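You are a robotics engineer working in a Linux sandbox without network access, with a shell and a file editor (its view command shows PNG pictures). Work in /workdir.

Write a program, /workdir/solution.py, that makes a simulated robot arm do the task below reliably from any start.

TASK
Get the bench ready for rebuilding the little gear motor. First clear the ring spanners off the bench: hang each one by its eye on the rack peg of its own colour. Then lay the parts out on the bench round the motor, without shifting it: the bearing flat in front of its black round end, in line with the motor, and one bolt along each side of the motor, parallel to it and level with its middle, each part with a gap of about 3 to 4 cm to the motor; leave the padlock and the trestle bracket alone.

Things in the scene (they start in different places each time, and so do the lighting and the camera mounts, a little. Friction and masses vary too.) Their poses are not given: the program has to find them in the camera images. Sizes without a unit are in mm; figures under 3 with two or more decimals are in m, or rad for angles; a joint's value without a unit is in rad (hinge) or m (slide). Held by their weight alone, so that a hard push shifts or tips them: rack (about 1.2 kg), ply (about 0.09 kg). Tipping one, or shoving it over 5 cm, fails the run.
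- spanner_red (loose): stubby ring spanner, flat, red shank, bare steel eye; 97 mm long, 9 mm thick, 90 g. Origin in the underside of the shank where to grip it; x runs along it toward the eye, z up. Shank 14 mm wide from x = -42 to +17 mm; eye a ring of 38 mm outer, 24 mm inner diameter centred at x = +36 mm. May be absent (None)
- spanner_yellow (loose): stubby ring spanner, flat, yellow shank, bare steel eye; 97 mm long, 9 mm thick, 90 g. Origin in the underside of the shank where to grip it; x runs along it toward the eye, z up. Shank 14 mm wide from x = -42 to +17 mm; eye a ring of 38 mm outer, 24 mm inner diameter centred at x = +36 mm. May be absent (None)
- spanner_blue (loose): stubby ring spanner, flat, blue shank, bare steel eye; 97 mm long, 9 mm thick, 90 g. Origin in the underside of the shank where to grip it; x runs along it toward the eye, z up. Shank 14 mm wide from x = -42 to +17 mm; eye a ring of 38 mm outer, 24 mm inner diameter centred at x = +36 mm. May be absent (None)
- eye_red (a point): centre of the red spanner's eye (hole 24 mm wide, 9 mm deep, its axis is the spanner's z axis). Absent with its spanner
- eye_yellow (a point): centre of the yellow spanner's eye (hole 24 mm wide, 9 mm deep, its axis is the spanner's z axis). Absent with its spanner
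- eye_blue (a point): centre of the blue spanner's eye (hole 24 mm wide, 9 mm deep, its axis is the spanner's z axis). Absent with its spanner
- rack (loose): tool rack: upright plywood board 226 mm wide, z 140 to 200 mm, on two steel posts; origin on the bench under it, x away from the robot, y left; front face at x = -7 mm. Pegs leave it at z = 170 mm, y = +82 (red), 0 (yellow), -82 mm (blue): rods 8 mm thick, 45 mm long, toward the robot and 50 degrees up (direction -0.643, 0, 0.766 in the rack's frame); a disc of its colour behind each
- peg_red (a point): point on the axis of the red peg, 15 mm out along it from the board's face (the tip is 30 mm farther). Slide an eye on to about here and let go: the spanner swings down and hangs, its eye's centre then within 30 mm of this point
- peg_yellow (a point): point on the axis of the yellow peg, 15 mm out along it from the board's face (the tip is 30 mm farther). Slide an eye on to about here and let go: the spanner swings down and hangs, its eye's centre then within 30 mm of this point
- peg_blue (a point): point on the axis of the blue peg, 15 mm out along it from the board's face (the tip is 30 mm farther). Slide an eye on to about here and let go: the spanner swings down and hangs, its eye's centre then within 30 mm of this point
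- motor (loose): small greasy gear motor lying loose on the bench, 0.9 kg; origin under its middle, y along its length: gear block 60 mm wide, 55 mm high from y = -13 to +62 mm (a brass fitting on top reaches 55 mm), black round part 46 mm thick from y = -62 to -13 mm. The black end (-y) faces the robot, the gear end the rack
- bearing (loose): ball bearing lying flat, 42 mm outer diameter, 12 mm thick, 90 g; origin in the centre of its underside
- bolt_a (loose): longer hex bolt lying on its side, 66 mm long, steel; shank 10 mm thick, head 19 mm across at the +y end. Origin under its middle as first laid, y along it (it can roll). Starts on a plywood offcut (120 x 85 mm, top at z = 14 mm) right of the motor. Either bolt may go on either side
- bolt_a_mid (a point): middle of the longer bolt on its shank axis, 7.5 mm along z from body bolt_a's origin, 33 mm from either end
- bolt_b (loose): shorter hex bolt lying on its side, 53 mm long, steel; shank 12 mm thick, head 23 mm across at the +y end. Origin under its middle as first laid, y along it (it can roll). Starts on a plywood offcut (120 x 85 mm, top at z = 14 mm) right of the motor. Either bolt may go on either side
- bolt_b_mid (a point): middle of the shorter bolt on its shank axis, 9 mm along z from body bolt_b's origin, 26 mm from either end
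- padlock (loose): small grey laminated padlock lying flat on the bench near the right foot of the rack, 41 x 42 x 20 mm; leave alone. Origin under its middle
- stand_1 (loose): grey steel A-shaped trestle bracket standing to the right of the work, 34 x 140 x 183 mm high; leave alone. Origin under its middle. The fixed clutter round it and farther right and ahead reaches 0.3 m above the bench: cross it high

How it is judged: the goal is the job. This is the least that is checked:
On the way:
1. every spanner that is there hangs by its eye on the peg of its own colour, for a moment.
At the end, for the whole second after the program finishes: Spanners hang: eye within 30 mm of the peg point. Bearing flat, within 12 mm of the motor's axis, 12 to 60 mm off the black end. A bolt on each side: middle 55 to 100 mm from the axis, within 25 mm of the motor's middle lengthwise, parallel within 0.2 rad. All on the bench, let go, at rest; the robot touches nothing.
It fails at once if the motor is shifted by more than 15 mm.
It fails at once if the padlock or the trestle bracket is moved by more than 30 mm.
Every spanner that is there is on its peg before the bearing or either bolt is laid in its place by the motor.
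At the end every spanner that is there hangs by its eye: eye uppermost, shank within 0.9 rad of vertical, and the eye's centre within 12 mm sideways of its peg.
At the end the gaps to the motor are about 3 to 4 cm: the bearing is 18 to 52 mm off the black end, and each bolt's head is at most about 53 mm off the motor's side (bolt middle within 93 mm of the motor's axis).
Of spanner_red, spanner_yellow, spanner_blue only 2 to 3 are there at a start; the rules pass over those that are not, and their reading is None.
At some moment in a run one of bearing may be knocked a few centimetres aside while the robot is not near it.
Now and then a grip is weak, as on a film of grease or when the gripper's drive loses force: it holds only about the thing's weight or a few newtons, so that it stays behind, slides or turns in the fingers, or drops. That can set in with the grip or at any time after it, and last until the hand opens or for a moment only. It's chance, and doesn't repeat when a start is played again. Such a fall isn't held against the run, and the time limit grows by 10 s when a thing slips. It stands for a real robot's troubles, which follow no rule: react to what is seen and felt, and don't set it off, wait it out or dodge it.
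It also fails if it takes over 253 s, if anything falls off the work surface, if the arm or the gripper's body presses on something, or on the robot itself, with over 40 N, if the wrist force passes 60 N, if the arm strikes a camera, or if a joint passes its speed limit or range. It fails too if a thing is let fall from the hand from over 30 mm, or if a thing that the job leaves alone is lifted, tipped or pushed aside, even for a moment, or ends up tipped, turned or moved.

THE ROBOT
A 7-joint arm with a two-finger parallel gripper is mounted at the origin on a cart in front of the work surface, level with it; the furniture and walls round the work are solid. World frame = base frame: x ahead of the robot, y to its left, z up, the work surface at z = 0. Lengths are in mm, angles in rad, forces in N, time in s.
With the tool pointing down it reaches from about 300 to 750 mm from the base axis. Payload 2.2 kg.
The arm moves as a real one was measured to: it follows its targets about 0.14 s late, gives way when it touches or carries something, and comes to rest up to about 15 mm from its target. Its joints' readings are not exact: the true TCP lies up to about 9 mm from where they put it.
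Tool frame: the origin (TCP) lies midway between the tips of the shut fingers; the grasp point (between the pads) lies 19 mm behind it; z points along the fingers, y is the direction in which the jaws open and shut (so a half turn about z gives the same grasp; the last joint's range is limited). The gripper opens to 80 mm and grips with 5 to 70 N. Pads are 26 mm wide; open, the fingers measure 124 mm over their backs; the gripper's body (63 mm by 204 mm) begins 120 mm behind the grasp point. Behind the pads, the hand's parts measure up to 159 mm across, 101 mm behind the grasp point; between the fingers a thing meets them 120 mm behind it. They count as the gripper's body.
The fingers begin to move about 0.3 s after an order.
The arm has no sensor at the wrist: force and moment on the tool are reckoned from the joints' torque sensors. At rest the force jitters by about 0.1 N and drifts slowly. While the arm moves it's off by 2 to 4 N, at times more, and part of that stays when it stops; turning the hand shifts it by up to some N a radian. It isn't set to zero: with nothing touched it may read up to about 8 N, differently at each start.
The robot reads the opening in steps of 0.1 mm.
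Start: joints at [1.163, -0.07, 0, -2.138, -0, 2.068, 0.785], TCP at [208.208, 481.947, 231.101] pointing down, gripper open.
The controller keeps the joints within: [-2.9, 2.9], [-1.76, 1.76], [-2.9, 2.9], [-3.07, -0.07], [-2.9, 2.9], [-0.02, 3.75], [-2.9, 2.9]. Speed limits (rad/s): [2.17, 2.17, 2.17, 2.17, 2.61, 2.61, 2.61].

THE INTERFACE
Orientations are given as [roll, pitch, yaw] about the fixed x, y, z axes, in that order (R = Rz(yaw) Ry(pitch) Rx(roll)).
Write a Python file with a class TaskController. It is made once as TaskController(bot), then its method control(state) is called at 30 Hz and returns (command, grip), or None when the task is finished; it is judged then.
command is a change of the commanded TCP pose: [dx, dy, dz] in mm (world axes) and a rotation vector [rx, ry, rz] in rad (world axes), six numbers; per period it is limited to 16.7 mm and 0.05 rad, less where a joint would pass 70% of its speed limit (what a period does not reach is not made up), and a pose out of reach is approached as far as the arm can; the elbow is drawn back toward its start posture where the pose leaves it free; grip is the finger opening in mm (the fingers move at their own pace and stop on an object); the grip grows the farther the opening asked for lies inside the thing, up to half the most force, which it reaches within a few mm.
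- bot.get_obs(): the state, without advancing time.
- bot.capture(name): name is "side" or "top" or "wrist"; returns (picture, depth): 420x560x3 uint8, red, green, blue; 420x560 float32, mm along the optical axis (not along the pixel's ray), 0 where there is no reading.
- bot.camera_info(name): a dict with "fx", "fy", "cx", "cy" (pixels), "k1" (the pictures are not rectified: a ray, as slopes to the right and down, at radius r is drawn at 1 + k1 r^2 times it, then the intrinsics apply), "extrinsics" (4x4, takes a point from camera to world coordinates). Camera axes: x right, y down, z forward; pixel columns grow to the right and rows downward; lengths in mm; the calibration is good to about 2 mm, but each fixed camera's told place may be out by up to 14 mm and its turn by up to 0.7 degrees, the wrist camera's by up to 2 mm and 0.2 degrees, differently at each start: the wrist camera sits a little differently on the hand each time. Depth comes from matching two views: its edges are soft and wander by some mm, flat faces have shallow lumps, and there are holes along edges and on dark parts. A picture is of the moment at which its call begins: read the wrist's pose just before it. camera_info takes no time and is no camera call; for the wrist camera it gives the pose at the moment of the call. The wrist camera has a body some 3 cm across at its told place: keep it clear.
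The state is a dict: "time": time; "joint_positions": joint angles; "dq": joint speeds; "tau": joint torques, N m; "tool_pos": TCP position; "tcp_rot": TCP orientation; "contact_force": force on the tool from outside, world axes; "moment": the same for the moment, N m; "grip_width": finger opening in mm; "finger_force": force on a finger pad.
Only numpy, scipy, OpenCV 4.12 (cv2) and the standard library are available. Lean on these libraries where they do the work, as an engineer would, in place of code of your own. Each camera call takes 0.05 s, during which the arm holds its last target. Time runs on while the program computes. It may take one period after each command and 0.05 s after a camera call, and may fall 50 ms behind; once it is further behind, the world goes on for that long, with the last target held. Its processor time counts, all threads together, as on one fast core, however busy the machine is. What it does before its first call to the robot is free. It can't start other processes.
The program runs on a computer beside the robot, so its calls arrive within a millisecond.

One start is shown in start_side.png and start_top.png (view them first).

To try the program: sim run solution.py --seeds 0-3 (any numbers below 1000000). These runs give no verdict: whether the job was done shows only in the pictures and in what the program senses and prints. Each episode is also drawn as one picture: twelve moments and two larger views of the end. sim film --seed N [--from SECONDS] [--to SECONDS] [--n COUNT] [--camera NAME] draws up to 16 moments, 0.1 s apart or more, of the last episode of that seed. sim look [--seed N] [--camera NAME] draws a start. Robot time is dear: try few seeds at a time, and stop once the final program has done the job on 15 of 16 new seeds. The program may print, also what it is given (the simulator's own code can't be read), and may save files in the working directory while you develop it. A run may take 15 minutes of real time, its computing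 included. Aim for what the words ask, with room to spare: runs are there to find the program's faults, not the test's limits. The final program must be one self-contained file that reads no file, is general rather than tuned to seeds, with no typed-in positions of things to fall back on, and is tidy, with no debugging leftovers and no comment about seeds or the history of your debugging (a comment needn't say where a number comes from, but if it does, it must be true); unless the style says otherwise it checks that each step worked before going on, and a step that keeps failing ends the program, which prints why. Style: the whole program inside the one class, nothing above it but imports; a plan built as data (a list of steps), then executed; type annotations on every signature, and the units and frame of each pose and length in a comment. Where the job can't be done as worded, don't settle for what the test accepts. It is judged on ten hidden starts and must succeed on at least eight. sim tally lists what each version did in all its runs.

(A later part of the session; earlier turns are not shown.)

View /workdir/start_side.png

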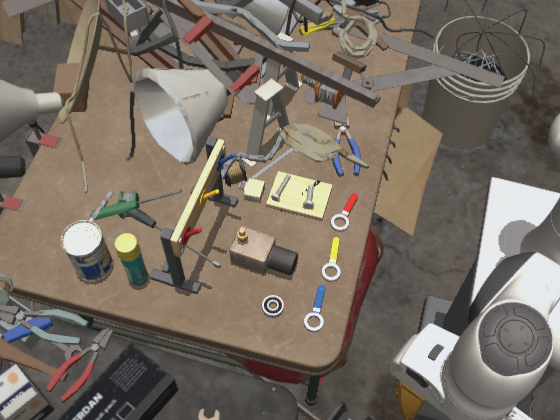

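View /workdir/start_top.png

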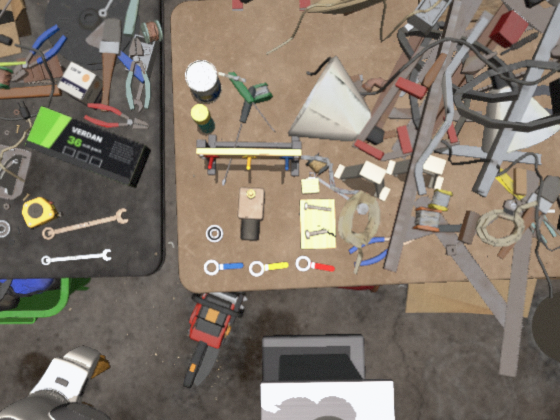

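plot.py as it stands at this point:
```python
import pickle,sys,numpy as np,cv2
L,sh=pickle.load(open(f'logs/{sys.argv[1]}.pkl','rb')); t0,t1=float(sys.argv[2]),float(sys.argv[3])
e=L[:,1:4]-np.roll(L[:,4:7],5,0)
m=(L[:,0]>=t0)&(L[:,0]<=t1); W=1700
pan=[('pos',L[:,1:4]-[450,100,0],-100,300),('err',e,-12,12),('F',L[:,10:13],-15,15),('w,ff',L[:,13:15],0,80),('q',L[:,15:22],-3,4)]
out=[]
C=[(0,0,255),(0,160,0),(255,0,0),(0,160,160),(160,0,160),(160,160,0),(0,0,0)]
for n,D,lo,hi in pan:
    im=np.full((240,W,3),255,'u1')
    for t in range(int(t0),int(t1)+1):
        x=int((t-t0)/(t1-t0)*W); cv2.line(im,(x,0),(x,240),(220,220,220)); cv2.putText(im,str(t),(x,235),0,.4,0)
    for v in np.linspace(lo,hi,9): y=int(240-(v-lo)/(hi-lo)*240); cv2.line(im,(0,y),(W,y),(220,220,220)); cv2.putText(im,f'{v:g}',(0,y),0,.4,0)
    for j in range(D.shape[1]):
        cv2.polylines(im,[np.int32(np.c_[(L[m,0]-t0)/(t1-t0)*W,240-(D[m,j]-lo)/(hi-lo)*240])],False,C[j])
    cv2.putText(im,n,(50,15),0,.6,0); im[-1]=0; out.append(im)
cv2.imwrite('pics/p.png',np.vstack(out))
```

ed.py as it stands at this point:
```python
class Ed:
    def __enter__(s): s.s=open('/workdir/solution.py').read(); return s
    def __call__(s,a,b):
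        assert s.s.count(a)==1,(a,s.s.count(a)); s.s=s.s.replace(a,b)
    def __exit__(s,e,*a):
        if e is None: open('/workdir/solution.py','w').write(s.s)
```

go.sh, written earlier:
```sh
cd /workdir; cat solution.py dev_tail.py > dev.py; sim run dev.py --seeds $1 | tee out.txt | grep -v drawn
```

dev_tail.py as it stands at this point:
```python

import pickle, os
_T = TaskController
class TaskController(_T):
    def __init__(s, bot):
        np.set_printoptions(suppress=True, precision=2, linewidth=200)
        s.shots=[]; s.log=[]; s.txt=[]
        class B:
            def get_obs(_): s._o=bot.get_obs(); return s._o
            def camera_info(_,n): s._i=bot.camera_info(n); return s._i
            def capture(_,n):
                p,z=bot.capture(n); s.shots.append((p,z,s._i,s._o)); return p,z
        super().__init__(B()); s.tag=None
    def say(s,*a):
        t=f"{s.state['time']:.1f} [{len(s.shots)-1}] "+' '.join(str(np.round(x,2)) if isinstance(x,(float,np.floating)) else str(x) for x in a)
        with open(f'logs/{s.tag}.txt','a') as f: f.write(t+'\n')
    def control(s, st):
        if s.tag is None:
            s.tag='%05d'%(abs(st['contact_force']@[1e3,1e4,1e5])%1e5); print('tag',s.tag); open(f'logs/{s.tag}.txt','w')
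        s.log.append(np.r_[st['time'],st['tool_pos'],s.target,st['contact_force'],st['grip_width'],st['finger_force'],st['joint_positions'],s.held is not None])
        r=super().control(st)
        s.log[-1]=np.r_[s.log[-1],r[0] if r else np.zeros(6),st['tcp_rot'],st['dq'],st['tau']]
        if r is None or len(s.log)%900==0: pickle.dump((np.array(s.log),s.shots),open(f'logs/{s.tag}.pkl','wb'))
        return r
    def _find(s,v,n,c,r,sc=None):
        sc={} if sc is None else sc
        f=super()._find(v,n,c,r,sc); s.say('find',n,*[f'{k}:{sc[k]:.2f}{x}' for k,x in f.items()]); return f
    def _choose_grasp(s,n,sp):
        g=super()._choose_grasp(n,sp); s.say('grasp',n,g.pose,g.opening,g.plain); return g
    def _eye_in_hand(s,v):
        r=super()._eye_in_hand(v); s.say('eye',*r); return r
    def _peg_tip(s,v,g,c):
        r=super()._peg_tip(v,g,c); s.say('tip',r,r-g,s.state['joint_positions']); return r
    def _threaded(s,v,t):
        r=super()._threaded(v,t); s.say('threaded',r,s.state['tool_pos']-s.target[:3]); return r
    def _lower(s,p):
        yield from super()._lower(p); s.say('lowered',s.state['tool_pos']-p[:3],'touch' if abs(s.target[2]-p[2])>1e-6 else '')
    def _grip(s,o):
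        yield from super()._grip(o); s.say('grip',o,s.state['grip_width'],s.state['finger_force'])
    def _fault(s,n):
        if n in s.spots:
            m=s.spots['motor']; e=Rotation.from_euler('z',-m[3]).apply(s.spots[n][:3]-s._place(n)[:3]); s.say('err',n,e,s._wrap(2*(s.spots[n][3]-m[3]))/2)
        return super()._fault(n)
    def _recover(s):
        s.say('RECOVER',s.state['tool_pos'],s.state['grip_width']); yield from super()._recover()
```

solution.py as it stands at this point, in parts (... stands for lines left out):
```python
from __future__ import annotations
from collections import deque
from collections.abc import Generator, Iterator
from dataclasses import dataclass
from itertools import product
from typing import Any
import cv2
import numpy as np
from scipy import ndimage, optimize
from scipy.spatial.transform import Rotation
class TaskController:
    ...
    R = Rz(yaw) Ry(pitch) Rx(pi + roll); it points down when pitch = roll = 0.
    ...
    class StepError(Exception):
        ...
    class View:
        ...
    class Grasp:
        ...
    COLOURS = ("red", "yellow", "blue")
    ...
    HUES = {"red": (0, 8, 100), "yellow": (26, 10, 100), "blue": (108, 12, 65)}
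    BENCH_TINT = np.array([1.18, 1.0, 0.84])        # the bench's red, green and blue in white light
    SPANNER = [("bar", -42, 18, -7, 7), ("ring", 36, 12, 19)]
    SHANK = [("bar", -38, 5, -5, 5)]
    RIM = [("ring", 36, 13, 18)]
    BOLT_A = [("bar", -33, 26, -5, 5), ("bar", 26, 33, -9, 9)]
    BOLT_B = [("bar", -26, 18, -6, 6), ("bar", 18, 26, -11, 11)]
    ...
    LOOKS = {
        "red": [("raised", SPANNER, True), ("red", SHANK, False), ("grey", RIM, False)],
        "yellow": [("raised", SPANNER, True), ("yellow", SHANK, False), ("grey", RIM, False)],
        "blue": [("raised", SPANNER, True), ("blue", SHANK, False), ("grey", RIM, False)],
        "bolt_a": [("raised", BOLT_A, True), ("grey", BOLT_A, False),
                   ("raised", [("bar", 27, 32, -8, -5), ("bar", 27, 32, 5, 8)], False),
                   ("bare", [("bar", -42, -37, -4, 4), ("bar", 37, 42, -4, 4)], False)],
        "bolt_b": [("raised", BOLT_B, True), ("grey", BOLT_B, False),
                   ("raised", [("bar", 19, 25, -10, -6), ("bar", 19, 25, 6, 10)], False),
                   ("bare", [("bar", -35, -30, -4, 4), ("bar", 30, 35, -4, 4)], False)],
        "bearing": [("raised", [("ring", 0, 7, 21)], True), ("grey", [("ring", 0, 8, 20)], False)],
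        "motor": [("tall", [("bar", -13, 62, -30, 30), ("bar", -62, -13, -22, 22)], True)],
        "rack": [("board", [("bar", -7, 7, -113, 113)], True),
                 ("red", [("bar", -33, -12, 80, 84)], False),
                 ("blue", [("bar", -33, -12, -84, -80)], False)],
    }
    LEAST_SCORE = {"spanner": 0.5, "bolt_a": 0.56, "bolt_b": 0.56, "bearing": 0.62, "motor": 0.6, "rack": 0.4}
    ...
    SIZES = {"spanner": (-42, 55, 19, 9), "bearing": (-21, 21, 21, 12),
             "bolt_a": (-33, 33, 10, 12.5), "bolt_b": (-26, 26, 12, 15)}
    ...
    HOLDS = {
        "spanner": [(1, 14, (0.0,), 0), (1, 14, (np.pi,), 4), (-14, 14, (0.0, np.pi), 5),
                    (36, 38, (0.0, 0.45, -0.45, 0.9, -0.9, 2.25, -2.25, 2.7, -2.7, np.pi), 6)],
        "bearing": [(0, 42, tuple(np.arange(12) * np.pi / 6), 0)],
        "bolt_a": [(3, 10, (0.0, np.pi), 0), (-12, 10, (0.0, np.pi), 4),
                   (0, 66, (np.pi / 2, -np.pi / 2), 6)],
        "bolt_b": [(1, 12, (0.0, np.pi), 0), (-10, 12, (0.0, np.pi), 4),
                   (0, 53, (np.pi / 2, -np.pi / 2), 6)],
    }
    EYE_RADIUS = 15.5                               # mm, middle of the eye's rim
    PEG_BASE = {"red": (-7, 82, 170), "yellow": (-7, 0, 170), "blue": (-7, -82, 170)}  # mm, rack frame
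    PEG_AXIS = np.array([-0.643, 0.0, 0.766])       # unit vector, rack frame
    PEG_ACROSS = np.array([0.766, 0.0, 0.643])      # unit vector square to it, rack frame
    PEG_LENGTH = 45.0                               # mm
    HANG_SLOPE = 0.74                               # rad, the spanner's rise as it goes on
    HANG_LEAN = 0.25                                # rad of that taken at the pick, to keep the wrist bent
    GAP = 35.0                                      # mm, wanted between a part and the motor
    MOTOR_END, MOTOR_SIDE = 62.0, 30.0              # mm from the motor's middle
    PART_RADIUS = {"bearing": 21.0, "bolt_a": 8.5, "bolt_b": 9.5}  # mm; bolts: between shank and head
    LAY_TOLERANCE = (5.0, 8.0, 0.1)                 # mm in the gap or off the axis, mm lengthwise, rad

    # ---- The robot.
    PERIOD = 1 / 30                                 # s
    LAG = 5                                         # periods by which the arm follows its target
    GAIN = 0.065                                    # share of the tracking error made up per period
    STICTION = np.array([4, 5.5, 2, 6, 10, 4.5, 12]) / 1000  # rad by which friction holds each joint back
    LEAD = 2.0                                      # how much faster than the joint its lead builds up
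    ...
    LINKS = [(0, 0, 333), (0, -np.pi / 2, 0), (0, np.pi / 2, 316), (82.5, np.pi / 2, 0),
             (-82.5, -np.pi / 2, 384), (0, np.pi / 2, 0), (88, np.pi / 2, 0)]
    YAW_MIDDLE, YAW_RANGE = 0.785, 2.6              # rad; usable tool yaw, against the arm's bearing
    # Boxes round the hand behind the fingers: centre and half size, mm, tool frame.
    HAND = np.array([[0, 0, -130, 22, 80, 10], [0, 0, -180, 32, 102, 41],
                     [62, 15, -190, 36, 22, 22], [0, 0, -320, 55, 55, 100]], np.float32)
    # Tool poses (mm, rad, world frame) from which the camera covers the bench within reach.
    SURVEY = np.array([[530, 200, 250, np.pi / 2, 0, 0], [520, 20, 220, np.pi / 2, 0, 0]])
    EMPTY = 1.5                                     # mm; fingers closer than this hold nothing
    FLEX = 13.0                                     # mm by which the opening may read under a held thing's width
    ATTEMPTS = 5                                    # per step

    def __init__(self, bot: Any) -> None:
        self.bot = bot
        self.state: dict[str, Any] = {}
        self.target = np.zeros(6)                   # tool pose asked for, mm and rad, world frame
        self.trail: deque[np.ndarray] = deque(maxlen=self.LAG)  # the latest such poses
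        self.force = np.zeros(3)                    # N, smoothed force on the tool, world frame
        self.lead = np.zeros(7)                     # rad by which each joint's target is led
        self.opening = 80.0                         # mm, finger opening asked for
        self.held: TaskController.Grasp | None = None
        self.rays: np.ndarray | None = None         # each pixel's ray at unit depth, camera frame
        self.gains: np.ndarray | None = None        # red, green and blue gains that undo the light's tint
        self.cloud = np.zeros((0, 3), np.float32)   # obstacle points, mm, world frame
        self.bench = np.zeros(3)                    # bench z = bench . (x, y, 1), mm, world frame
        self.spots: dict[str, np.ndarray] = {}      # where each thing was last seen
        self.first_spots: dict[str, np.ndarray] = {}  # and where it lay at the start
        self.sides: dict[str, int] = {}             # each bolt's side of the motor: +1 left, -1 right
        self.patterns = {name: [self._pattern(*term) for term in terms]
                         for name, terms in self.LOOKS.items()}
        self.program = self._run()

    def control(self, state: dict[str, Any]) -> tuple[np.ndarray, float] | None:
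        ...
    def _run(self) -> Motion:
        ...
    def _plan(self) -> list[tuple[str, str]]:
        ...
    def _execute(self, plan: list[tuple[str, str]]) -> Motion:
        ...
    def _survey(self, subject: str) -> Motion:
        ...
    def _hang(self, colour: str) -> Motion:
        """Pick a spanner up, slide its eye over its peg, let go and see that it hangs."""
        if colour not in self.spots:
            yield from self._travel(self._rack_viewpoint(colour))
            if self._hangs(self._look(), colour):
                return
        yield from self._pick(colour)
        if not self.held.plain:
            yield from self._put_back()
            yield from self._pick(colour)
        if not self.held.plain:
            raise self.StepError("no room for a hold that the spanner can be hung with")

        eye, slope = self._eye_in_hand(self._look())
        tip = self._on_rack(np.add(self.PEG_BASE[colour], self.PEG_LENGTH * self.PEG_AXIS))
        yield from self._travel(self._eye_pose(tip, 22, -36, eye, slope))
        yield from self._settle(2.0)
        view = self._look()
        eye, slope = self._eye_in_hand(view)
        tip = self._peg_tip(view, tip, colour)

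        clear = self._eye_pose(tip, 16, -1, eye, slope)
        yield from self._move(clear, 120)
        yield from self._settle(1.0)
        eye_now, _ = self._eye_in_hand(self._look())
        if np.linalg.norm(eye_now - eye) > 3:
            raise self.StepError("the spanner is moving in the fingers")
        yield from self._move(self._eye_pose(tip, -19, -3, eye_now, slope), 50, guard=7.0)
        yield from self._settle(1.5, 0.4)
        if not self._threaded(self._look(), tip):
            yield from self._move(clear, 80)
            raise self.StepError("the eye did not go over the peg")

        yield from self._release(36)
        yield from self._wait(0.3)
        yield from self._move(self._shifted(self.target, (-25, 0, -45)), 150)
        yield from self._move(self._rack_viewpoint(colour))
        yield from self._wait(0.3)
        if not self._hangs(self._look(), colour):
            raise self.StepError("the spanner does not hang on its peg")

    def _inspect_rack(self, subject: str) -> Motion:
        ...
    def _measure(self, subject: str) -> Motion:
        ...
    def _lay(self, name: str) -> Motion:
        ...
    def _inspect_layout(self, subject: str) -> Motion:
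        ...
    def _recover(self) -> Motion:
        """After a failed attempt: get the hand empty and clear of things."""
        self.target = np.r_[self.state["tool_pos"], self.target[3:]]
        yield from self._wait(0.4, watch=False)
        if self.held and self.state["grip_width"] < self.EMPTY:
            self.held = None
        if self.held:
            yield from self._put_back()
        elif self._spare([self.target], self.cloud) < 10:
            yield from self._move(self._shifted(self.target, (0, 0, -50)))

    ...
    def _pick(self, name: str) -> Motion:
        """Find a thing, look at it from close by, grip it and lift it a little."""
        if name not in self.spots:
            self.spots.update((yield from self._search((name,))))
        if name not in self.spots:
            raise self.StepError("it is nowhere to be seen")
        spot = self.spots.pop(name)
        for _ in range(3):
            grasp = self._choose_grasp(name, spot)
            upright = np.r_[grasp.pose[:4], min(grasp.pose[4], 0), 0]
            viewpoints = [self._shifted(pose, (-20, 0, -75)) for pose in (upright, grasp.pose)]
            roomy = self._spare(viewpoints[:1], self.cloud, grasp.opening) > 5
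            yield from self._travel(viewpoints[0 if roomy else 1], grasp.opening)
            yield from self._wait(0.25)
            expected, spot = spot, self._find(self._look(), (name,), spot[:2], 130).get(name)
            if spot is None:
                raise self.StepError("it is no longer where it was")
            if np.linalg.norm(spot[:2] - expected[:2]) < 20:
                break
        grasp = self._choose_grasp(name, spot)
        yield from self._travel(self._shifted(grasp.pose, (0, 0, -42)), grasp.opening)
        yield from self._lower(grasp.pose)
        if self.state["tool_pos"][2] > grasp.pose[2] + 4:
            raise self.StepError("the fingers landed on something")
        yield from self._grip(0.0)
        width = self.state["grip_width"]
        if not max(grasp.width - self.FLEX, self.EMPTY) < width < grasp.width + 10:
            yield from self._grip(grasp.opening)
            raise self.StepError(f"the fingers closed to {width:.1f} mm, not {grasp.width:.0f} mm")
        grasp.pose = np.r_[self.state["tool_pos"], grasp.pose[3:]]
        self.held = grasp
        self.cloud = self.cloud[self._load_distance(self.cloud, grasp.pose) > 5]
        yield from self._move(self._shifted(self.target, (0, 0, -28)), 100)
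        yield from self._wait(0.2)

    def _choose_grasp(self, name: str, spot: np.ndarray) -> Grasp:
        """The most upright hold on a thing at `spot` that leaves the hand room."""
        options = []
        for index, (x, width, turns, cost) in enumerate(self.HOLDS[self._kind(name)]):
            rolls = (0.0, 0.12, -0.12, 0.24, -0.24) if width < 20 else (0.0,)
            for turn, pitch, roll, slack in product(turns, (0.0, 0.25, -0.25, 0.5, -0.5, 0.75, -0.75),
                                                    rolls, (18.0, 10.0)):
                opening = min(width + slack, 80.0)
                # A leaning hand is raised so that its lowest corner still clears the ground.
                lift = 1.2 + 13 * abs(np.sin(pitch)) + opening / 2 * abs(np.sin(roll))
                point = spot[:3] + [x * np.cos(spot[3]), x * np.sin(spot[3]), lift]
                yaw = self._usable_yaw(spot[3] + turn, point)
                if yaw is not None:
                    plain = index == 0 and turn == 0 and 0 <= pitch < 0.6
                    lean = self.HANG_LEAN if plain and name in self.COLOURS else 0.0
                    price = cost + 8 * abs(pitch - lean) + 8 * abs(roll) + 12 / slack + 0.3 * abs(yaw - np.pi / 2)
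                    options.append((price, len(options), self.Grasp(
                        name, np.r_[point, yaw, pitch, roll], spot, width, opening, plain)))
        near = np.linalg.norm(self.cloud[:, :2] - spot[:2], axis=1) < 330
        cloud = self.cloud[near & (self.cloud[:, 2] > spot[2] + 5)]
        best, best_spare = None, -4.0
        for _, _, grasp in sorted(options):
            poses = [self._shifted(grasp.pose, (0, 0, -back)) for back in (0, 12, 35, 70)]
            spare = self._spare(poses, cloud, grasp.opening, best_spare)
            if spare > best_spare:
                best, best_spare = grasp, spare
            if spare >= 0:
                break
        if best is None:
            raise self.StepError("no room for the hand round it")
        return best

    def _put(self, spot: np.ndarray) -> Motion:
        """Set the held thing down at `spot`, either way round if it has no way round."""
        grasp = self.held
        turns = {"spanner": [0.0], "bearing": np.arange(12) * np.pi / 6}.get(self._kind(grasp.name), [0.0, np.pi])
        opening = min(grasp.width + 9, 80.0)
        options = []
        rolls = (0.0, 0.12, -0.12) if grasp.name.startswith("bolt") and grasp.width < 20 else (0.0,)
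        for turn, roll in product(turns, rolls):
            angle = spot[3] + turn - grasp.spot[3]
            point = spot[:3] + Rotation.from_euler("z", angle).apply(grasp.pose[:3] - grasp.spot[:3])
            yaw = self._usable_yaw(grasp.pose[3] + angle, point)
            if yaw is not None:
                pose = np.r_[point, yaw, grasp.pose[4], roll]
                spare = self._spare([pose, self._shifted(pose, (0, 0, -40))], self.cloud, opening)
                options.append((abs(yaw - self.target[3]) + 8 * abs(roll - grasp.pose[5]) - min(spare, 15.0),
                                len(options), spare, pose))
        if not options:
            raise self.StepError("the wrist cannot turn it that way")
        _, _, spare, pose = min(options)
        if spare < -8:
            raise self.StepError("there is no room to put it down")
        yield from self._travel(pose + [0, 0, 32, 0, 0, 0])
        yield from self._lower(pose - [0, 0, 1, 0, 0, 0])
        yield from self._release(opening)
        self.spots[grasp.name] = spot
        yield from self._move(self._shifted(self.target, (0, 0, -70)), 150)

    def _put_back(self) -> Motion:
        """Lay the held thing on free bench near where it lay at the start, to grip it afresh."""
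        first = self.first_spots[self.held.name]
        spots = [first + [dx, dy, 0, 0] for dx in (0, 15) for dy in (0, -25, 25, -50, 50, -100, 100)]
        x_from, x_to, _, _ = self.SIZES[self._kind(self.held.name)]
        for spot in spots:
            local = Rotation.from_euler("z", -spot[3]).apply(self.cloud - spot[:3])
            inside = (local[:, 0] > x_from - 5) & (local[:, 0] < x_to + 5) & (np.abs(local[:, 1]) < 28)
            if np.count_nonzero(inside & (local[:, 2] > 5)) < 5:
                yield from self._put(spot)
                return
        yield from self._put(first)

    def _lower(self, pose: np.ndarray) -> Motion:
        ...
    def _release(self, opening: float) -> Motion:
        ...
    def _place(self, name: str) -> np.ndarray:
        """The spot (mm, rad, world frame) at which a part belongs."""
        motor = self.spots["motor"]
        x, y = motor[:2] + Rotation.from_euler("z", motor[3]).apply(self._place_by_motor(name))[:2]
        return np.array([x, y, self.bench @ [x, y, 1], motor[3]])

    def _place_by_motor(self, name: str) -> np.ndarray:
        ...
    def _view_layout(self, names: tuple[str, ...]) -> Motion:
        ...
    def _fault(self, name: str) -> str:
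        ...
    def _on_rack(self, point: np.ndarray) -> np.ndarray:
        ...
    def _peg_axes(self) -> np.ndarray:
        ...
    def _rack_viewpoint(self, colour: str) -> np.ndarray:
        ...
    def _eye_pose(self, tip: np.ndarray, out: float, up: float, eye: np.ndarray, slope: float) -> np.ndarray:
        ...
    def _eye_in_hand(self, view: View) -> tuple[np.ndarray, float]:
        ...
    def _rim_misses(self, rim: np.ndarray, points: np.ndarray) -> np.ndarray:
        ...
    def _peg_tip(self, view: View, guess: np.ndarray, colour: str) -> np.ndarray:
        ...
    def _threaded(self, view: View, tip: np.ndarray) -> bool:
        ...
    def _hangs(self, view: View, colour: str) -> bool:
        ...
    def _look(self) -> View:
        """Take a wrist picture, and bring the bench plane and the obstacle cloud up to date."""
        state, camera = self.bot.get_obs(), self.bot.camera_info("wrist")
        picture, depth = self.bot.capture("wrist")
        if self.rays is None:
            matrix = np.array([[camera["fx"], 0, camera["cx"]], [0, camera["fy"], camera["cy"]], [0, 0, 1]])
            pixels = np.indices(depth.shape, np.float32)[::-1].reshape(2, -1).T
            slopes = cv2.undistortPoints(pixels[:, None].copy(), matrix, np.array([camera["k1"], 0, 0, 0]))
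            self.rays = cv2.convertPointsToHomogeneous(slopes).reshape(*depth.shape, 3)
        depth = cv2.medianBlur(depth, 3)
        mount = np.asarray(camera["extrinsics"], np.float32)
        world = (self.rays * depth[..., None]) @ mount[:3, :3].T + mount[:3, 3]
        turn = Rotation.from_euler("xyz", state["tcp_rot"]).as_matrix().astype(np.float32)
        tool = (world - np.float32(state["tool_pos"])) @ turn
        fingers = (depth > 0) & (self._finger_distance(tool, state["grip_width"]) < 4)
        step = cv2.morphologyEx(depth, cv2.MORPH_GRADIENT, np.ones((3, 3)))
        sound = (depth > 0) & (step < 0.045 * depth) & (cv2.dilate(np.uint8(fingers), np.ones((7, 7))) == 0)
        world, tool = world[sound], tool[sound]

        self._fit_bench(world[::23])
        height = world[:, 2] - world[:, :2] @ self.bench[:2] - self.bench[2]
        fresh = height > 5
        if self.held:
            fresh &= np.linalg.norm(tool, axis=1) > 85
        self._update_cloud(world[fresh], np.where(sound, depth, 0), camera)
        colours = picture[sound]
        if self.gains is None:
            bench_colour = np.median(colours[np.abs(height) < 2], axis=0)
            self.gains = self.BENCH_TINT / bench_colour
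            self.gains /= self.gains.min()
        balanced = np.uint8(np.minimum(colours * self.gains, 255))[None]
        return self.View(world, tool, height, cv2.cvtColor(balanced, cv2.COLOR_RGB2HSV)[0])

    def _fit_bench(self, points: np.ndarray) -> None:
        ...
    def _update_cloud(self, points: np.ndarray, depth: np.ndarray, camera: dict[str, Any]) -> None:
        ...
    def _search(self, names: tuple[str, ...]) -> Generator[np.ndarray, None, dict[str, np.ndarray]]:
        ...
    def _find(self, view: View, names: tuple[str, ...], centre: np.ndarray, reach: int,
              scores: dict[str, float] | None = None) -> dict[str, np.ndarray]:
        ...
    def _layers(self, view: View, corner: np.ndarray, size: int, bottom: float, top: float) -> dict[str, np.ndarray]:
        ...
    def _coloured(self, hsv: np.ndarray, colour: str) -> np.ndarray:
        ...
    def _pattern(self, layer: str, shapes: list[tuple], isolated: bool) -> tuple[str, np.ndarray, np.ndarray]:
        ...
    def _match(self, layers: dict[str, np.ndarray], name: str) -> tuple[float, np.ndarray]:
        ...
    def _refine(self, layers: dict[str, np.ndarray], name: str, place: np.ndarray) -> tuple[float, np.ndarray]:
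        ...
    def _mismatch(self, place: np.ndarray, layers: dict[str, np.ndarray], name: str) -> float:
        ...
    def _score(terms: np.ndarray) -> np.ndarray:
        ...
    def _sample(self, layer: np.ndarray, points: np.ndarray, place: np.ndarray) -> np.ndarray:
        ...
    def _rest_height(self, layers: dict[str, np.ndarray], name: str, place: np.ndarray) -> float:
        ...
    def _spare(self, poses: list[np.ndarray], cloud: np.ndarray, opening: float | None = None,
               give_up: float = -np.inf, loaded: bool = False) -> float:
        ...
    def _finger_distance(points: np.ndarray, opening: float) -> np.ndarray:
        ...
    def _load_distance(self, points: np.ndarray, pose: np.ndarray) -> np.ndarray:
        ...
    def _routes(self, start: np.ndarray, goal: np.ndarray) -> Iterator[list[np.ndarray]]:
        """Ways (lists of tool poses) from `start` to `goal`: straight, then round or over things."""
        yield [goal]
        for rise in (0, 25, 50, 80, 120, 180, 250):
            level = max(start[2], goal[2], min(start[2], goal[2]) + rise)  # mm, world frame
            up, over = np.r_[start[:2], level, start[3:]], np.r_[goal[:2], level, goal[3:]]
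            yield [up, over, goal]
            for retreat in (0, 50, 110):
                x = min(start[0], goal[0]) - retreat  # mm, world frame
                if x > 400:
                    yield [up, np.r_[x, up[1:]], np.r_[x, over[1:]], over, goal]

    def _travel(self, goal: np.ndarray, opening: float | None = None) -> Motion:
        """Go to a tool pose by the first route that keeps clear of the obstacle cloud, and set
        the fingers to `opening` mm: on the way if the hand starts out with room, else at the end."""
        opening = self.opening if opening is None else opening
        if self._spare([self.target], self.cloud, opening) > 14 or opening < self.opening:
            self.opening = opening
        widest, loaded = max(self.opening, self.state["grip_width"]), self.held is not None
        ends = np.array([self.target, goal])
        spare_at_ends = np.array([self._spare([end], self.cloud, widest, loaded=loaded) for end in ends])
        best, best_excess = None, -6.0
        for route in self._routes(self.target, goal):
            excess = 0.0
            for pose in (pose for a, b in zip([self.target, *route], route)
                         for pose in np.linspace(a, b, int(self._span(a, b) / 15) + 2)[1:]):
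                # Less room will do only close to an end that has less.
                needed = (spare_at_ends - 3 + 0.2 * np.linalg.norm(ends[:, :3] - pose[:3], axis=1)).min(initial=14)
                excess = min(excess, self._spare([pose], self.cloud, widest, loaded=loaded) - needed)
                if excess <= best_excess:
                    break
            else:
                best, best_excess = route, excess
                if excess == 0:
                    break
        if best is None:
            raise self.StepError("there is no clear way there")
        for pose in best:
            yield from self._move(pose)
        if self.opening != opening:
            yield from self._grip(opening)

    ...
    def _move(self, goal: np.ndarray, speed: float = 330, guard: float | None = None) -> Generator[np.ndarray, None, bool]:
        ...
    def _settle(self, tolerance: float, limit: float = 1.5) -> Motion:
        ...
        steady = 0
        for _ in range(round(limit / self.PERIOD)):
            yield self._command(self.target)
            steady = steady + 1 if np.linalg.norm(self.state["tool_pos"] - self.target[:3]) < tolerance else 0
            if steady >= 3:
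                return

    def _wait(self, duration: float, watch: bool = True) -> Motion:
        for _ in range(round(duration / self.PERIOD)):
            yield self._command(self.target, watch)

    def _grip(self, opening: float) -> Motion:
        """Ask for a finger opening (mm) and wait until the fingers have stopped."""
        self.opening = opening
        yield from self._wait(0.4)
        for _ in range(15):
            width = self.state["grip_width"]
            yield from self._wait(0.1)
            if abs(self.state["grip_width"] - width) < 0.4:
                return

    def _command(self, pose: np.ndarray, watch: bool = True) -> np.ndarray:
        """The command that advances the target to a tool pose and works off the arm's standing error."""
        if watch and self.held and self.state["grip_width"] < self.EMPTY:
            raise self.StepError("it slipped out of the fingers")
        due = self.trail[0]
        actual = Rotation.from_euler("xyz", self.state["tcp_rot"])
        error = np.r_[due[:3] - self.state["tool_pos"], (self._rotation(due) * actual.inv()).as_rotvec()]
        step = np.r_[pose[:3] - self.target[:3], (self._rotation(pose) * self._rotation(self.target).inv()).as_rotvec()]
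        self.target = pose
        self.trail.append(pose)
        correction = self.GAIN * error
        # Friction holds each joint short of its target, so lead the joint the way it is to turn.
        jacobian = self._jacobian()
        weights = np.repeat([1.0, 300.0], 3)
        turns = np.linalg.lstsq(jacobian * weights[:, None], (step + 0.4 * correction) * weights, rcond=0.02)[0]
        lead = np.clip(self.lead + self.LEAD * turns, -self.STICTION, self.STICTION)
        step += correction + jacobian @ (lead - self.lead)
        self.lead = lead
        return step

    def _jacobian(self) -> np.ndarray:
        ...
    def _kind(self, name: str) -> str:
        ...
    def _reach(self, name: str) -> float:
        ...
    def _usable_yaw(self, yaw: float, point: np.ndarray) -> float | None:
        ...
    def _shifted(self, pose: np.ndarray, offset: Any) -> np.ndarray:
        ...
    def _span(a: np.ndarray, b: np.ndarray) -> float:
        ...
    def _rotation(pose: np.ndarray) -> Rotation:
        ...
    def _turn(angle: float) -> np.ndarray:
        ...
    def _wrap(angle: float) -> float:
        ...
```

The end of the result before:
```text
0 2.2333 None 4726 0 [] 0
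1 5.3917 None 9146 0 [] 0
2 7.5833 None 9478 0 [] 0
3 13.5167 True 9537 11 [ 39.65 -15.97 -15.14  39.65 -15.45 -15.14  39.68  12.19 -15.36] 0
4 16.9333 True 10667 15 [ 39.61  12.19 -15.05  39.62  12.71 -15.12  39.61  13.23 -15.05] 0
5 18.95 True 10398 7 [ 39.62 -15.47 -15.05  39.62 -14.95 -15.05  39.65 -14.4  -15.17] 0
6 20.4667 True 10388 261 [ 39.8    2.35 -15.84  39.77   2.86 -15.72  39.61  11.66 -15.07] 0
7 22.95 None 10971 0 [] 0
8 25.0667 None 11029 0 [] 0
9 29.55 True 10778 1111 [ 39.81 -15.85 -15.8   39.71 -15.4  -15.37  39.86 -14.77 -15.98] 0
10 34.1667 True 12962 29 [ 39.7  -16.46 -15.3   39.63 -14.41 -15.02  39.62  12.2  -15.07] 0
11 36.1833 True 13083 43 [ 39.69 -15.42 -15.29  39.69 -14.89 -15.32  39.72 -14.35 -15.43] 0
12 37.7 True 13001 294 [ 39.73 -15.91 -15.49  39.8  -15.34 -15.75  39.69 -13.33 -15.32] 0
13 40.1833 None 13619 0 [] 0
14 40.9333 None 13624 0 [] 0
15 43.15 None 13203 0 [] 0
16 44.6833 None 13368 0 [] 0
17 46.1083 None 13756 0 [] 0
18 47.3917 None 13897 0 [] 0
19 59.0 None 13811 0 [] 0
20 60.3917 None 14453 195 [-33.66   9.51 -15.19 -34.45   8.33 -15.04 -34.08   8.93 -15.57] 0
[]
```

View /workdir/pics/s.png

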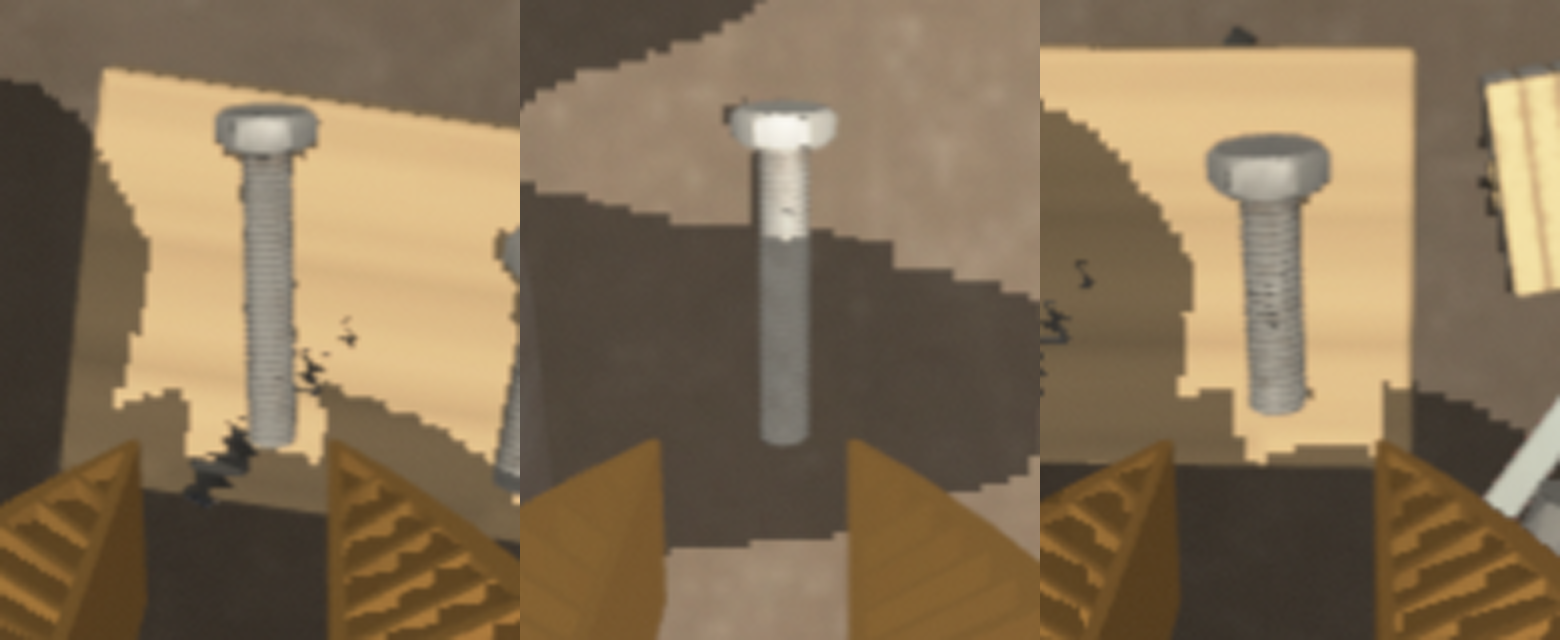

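```bash
cd /workdir; python3 plot.py 42466 64 90; cat > id2.py <<'E'
import pickle,numpy as np,sys
from scipy.spatial.transform import Rotation as Rot
exec(open('ident.py').read().split('def load')[0])
W=np.array([1,1,1,200,200,200])
AA=[];EE=[]
for tag in ('42466','68261','68487','08706'):
    L,_=pickle.load(open(f'logs/{tag}.pkl','rb'))
    P=L[:,1:4];q=L[:,15:22];c=L[:,23:29];Rm=Rot.from_euler('xyz',L[:,29:32]);dq=L[:,32:39];tau=L[:,39:46]
    J=np.array([jac(a,b)[0] for a,b in zip(q,P)])
    dx=np.c_[np.diff(P,axis=0),(Rm[1:]*Rm[:-1].inv()).as_rotvec()]
    e=np.vstack([np.zeros(6),np.cumsum(np.roll(c,3,0)[:-1]-dx,0)])
    s=np.zeros(7);S=[]
    for d in np.diff(q,axis=0,prepend=q[:1]):
        s=np.sign(d)+(s-np.sign(d))*np.exp(-abs(d)/.0005);S.append(s)
    S=np.array(S)
    A=np.concatenate([J*S[:,None],J*dq[:,None],J*np.gradient(dq,axis=0)[:,None]*30],2)
    k=15; ok=(abs(L[k:,0]-L[:-k,0]-k/30)<.01)&(P[k:,2]>22)&(P[:-k,2]>22)&(np.array([abs(dq[i:i+k]).max() for i in range(len(L)-k)])<.5)
    AA.append((A[k:]-A[:-k])[ok]);EE.append((e[k:]-e[:-k])[ok])
A=np.concatenate(AA)*W[:,None];e=np.concatenate(EE)*W
c=np.linalg.lstsq(A.reshape(-1,21),e.ravel(),rcond=None)[0];print(len(e),e.std(0),(e-A@c).std(0));print(c.reshape(3,7))
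E
python3 id2.py
```

View /workdir/pics/p.png

```text
4726 [5.8364 3.9102 5.6193 1.4008 1.6253 2.4171] [3.5156 1.898  2.9059 1.1205 1.2666 1.2539]
[[ 0.002   0.0017  0.0013  0.0027  0.0062  0.0031  0.0099]
 [ 0.0357  0.08    0.0466  0.0827  0.0253  0.0815  0.0493]
 [ 0.0048  0.0047  0.002   0.0029 -0.0044  0.0023 -0.0017]]
```

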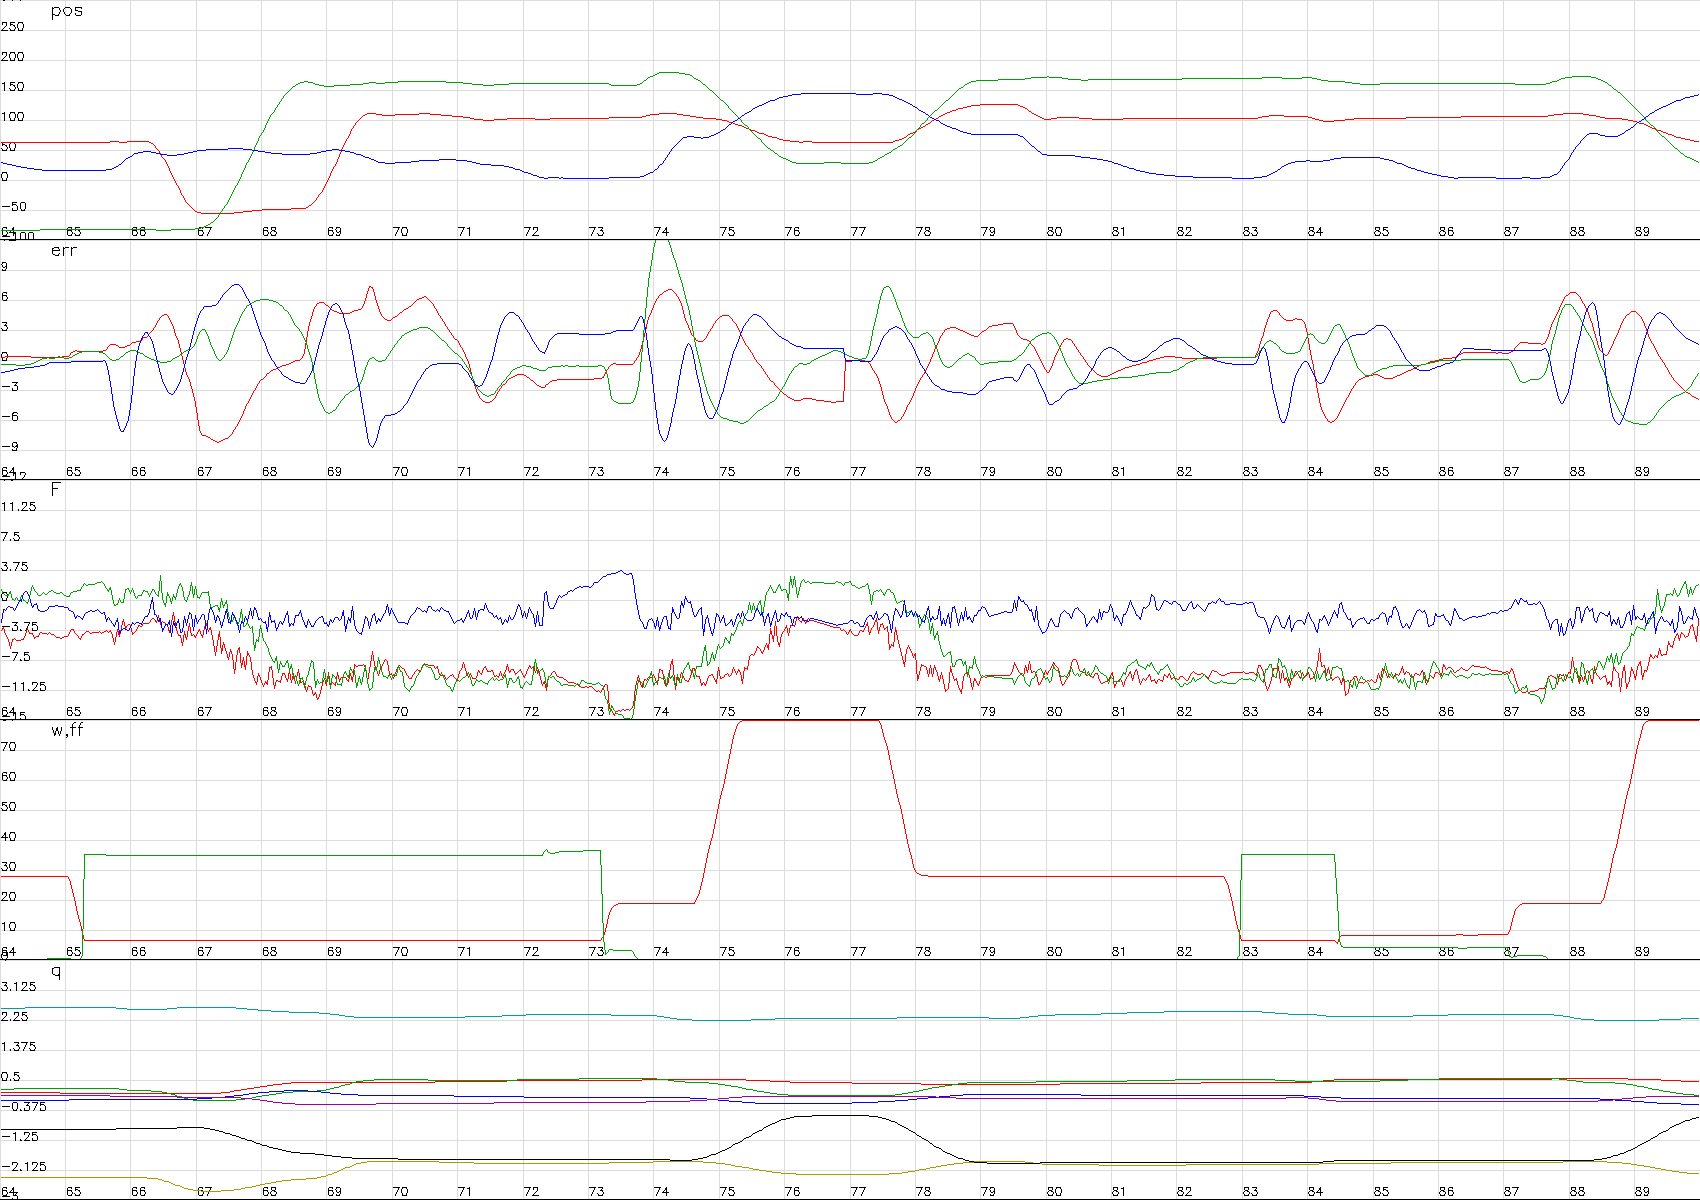

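```bash
cd /workdir; python3 - <<'E'
from ed import Ed
with Ed() as rep:
    rep('''    def _wait(self, duration: float, watch: bool = True) -> Motion:
        for _ in range(round(duration / self.PERIOD)):
            yield self._command(self.target, watch)''','''    def _wait(self, duration: float, correct: bool = True) -> Motion:
        for _ in range(round(duration / self.PERIOD)):
            yield self._command(self.target, correct)''')
    rep('''        """Ask for a finger opening (mm) and wait until the fingers have stopped."""
        self.opening = opening
        yield from self._wait(0.4)''','''        """Ask for a finger opening (mm) and wait until the fingers have stopped.
        They may be touching things, so the arm is left to give way meanwhile."""
        self.opening = opening
        yield from self._wait(0.4, correct=False)''')
    rep("yield from self._wait(0.1)\n","yield from self._wait(0.1, correct=False)\n")
    rep("pose: np.ndarray, watch: bool = True)","pose: np.ndarray, correct: bool = True)")
    rep("if watch and self.held and","if self.held and")
    rep("correction = self.GAIN * error","correction = self.GAIN * error * correct")
    rep('''            raise self.StepError("it slipped out of the fingers")''','''            # It may have stayed where it was, which is the first place to look.
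            self.spots[self.held.name], self.held = self.held.spot, None
            raise self.StepError("it slipped out of the fingers")''')
    rep('''        yield from self._wait(0.4, watch=False)
        if self.held and self.state["grip_width"] < self.EMPTY:
            self.held = None
''','''        yield from self._wait(0.4)
''')
    rep('''        if colour not in self.spots:
            yield from self._travel(self._rack_viewpoint(colour))
            if self._hangs(self._look(), colour):
                return
''','''        if colour in self.offered:
            yield from self._travel(self._rack_viewpoint(colour))
            yield from self._wait(0.3)
            if self._hangs(self._look(), colour):
                return
            self.offered.remove(colour)
''')
    rep('''        yield from self._move(self._eye_pose(tip, -19''','''        self.offered.add(colour)
        yield from self._move(self._eye_pose(tip, -19''')
    rep('''        self.sides: dict''','''        self.offered: set[str] = set()              # spanners that may be on their pegs
        self.sides: dict''')
    a=rep.s.index("        if name not in self.spots:\n            self.spots.update((yield"); b=rep.s.index("        grasp = self._choose_grasp(name, spot)\n        yield from self._travel(self._shifted(grasp.pose, (0, 0, -42))")
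    rep.s=rep.s[:a]+'''        spot = self.spots.pop(name, None)
        if spot is not None:
            spot = yield from self._look_closely(name, spot)
        if spot is None:
            spot = (yield from self._search((name,))).get(name)
            if spot is None:
                raise self.StepError("it is nowhere to be seen")
            closer = yield from self._look_closely(name, spot)
            spot = spot if closer is None else closer
'''+rep.s[b:]
    rep('''        yield from self._wait(0.2)

''','''        yield from self._wait(0.2)
        if self.state["finger_force"] < self.WEAK:
            raise self.StepError(f"the grip is weak, only {self.state['finger_force']:.0f} N")

    def _look_closely(self, name: str, spot: np.ndarray) -> Generator[np.ndarray, None, np.ndarray | None]:
        """A thing's spot as seen from just above the `spot` expected; None if it is not about there."""
        for _ in range(3):
            grasp = self._choose_grasp(name, spot, -30.0)
            upright = np.r_[grasp.pose[:4], min(grasp.pose[4], 0), 0]
            viewpoints = [self._shifted(pose, (-20, 0, -back)) for back in (75, 110, 160, 230)
                          for pose in (upright, grasp.pose)]
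            roomy = (pose for pose in viewpoints if self._spare([pose], self.cloud, grasp.opening) > 5)
            yield from self._travel(next(roomy, viewpoints[-1]), grasp.opening)
            yield from self._wait(0.25)
            expected, spot = spot, self._find(self._look(), (name,), spot[:2], 130).get(name)
            if spot is None or np.linalg.norm(spot[:2] - expected[:2]) < 25:
                break
        return spot

''')
    rep('''spot: np.ndarray) -> Grasp:
        """The most upright hold on a thing at `spot` that leaves the hand room."""''','''spot: np.ndarray, least: float = -4.0) -> Grasp:
        """The plainest hold on a thing at `spot` that leaves the hand room, or else the roomiest
        with more than `least` mm to spare."""''')
    rep("best, best_spare = None, -4.0","best, best_spare = None, least")
    rep('''    ATTEMPTS = 5''','''    WEAK = 15.0                                     # N; a sound grip gives 35
    ATTEMPTS = 5''')
    rep('''        spots = [first + [dx, dy, 0, 0] for dx in (0, 15) for dy in (0, -25, 25, -50, 50, -100, 100)]
''','''        spots = [first + [dx, dy, 0, 0] for dx in (0, 15) for dy in (0, -25, 25, -50, 50, -100, 100)]
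        if self.held.plain or self.held.name not in self.COLOURS:
            spots.insert(0, self.held.spot)
''')
    rep('''"""Lay the held thing on free bench near where it lay at the start, to grip it afresh."""''','''"""Lay the held thing down to grip it afresh: where it came from or, for a spanner that
        could not be held plainly there, on free bench near where it lay at the start."""''')
    rep("return np.array([x, y, self.bench @ [x, y, 1], motor[3]])","return np.array([x, y, motor[2] + self.bench[:2] @ ([x, y] - motor[:2]), motor[3]])")
    rep("yield from self._lower(pose - [0, 0, 1, 0, 0, 0])","yield from self._lower(pose)")
    rep("pose = np.r_[point, yaw, grasp.pose[4], roll]","pose = np.r_[point[:2], point[2] + 8 * max(abs(roll) - abs(grasp.pose[5]), 0), yaw, grasp.pose[4], roll]")
    rep('''            yield [up, over, goal]
''','''            yield [up, over, goal]
            yield [np.r_[0.8 * start[:2] + 0.2 * goal[:2], up[2:]], over, goal]
''')
    rep("if x > 400:","if x > 385:")
    rep("best, best_excess = None, -6.0","best, best_excess = None, -14.0")
    rep('''                excess = min(excess, self._spare([pose], self.cloud, widest, loaded=loaded) - needed)
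                if excess <= best_excess:''','''                spare = self._spare([pose], self.cloud, widest, loaded=loaded)
                excess = min(excess, spare - needed)
                if excess <= best_excess or spare < min(needed - 2, 0):''')
    rep('''        eye, slope = self._eye_in_hand(self._look())
        tip =''','''        eye, slope = self._eye_in_hand(self._look())
        # The jaws centre the spanner, so what the eye seems off by is the camera's error.
        self.camera_shift = float(np.clip(self.camera_shift - eye[1], -2.5, 2.5))
        tip =''')
    rep('''        depth = cv2.medianBlur(depth, 3)
        mount = np.asarray(camera["extrinsics"], np.float32)
        world = (self.rays * depth[..., None]) @ mount[:3, :3].T + mount[:3, 3]
        turn = Rotation.from_euler("xyz", state["tcp_rot"]).as_matrix().astype(np.float32)
''','''        depth = cv2.medianBlur(depth, 3)
        turn = Rotation.from_euler("xyz", state["tcp_rot"]).as_matrix().astype(np.float32)
        mount = np.array(camera["extrinsics"], np.float32)
        mount[:3, 3] += self.camera_shift * turn[:, 1]
        world = (self.rays * depth[..., None]) @ mount[:3, :3].T + mount[:3, 3]
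''')
    rep('''        self.cloud = np.zeros''','''        self.camera_shift = 0.0                     # mm along the tool's y, from its told place
        self.cloud = np.zeros''')
    rep("LAY_TOLERANCE = (5.0, 8.0, 0.1)","LAY_TOLERANCE = (6.0, 8.0, 0.1)")
s=open('dev_tail.py').read()
s=s.replace("_choose_grasp(s,n,sp):\n        g=super()._choose_grasp(n,sp)","_choose_grasp(s,n,sp,*a):\n        g=super()._choose_grasp(n,sp,*a)")
open('dev_tail.py','w').write(s)
E
cat > summ.py <<'E'
import re,pickle,numpy as np
np.set_printoptions(suppress=True,precision=2,linewidth=200)
o=open('out.txt').read()
for seed,tag in re.findall(r'seed (\d+): [^\n]*\n(?:[^\n]*\n){1,3}?\s+tag (\d+)',o):
    T=open(f'logs/{tag}.txt').read().split('\n')
    m=[re.search(r'motor:[\d.]+\[([^\]]*)\]',l) for l in T]; m=np.array([[float(x) for x in k.group(1).split()] for k in m if k])
    L,_=pickle.load(open(f'logs/{tag}.pkl','rb')); w=(L[:,22]>0)&(L[:,14]<15); t=L[w,0]
    print(seed,tag,'motor drift',m[-1]-m[min(1,len(m)-1)],'| weak at',t[np.diff(t,prepend=-9)>1].round(1),'| q3max',abs(L[:,17]).max().round(2))
    print('    ',' '.join(l.split('err ')[1] for l in T[-4:] if 'err ' in l))
E
sh go.sh 1,4,5,6,7,8,9,10; python3 summ.py
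```

```text
seed 1: ran (92.03 s, 4.98 s of it while the program computed)
  peaks (forces smoothed over 0.04 s; joint_speed as a share of its limit): {'wrist_N': 3.45, 'joint_speed': 0.7}
  printed:
    tag 68261
    Done: the spanners hang and the parts lie round the motor.
seed 4: ran (106.92 s, 5.1 s of it while the program computed)
  peaks (forces smoothed over 0.04 s; joint_speed as a share of its limit): {'wrist_N': 3.58, 'joint_speed': 0.7}
  printed:
    tag 66585
    29.2 s, hang blue, attempt 1: it slipped out of the fingers
    89.3 s, lay bolt_a, attempt 1: it slipped out of the fingers
    Done: the spanners hang and the parts lie round the motor.
seed 5: ran (100.4 s, 5.42 s of it while the program computed)
  peaks (forces smoothed over 0.04 s; joint_speed as a share of its limit): {'wrist_N': 5.51, 'joint_speed': 0.6}
  printed:
    tag 57036
    Done: the spanners hang and the parts lie round the motor.
seed 6: ran (107.62 s, 4.43 s of it while the program computed)
  peaks (forces smoothed over 0.04 s; joint_speed as a share of its limit): {'wrist_N': 2.43, 'joint_speed': 0.72}
  printed:
    tag 25181
    Done: the spanners hang and the parts lie round the motor.
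seed 7: ran (112.05 s, 4.05 s of it while the program computed)
  peaks (forces smoothed over 0.04 s; joint_speed as a share of its limit): {'wrist_N': 2.6, 'joint_speed': 0.72}
  printed:
    tag 22543
    29.0 s, hang yellow, attempt 1: it slipped out of the fingers
    Done: the spanners hang and the parts lie round the motor.
seed 8: ran (106.91 s, 4.22 s of it while the program computed)
  peaks (forces smoothed over 0.04 s; joint_speed as a share of its limit): {'wrist_N': 4.13, 'joint_speed': 0.71}
  printed:
    tag 54634
    Done: the spanners hang and the parts lie round the motor.
seed 9: ran (104.87 s, 3.99 s of it while the program computed)
  peaks (forces smoothed over 0.04 s; joint_speed as a share of its limit): {'wrist_N': 2.65, 'joint_speed': 0.71}
  printed:
    tag 46029
    Done: the spanners hang and the parts lie round the motor.
seed 10: ran (107.95 s, 3.78 s of it while the program computed)
  peaks (forces smoothed over 0.04 s; joint_speed as a share of its limit): {'wrist_N': 4.27, 'joint_speed': 0.71}
  printed:
    tag 78840
    Done: the spanners hang and the parts lie round the motor.
8 run
1 68261 motor drift [ 0.07 -0.16 -0.02  0.01] | weak at [] | q3max 0.36
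     bearing [-3.26  0.14 -0.03] 0.07 bolt_a [-1.33 -0.8  -0.01] -0.0 bolt_b [-0.55 -1.87  0.  ] 0.0
4 66585 motor drift [ 0.2   0.2  -0.01  0.01] | weak at [28.8 88.8] | q3max 0.36
     bearing [-0.51  0.45 -0.01] 0.03 bolt_a [ 0.82 -1.96  0.02] 0.01 bolt_b [-0.86  0.77 -0.01] 0.03
5 57036 motor drift [-0.2 -0.2  0.   0. ] | weak at [] | q3max 0.36
     bearing [ 1.42 -1.1   0.02] 0.14 bolt_a [1.45 0.99 0.01] 0.01 bolt_b [ 0.02  3.   -0.01] -0.02
6 25181 motor drift [ 0.07  0.06 -0.01  0.  ] | weak at [] | q3max 0.49
     bearing [-0.66  0.31 -0.01] 0.05 bolt_a [-0.83 -1.14 -0.  ] 0.0 bolt_b [-1.37 -0.74 -0.01] -0.01
7 22543 motor drift [-0.32  0.04 -0.02  0.  ] | weak at [28.6] | q3max 0.46
     bearing [ 1.69 -3.72  0.04] -0.08 bolt_a [-1.43 -0.05 -0.01] -0.02 bolt_b [ 0.29 -1.75  0.02] 0.02
8 54634 motor drift [ 0.04  0.06 -0.01  0.  ] | weak at [] | q3max 0.51
     bearing [-2.27 -0.84 -0.02] 0.1 bolt_a [-0.75 -2.04  0.  ] -0.02 bolt_b [-0.73 -0.65 -0.01] -0.02
9 46029 motor drift [-0.19  0.04  0.04  0.  ] | weak at [] | q3max 0.36
     bearing [ 0.59 -1.58  0.01] -0.11 bolt_a [ 1.2  -0.81  0.01] 0.02 bolt_b [-0.37 -0.18 -0.  ] -0.0
10 78840 motor drift [0.4  0.26 0.   0.  ] | weak at [] | q3max 0.43
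     bearing [ 1.05 -3.46  0.02] 0.0 bolt_a [-1.43 -1.42 -0.  ] 0.0 bolt_b [-1.92 -0.73 -0.01] -0.01
```

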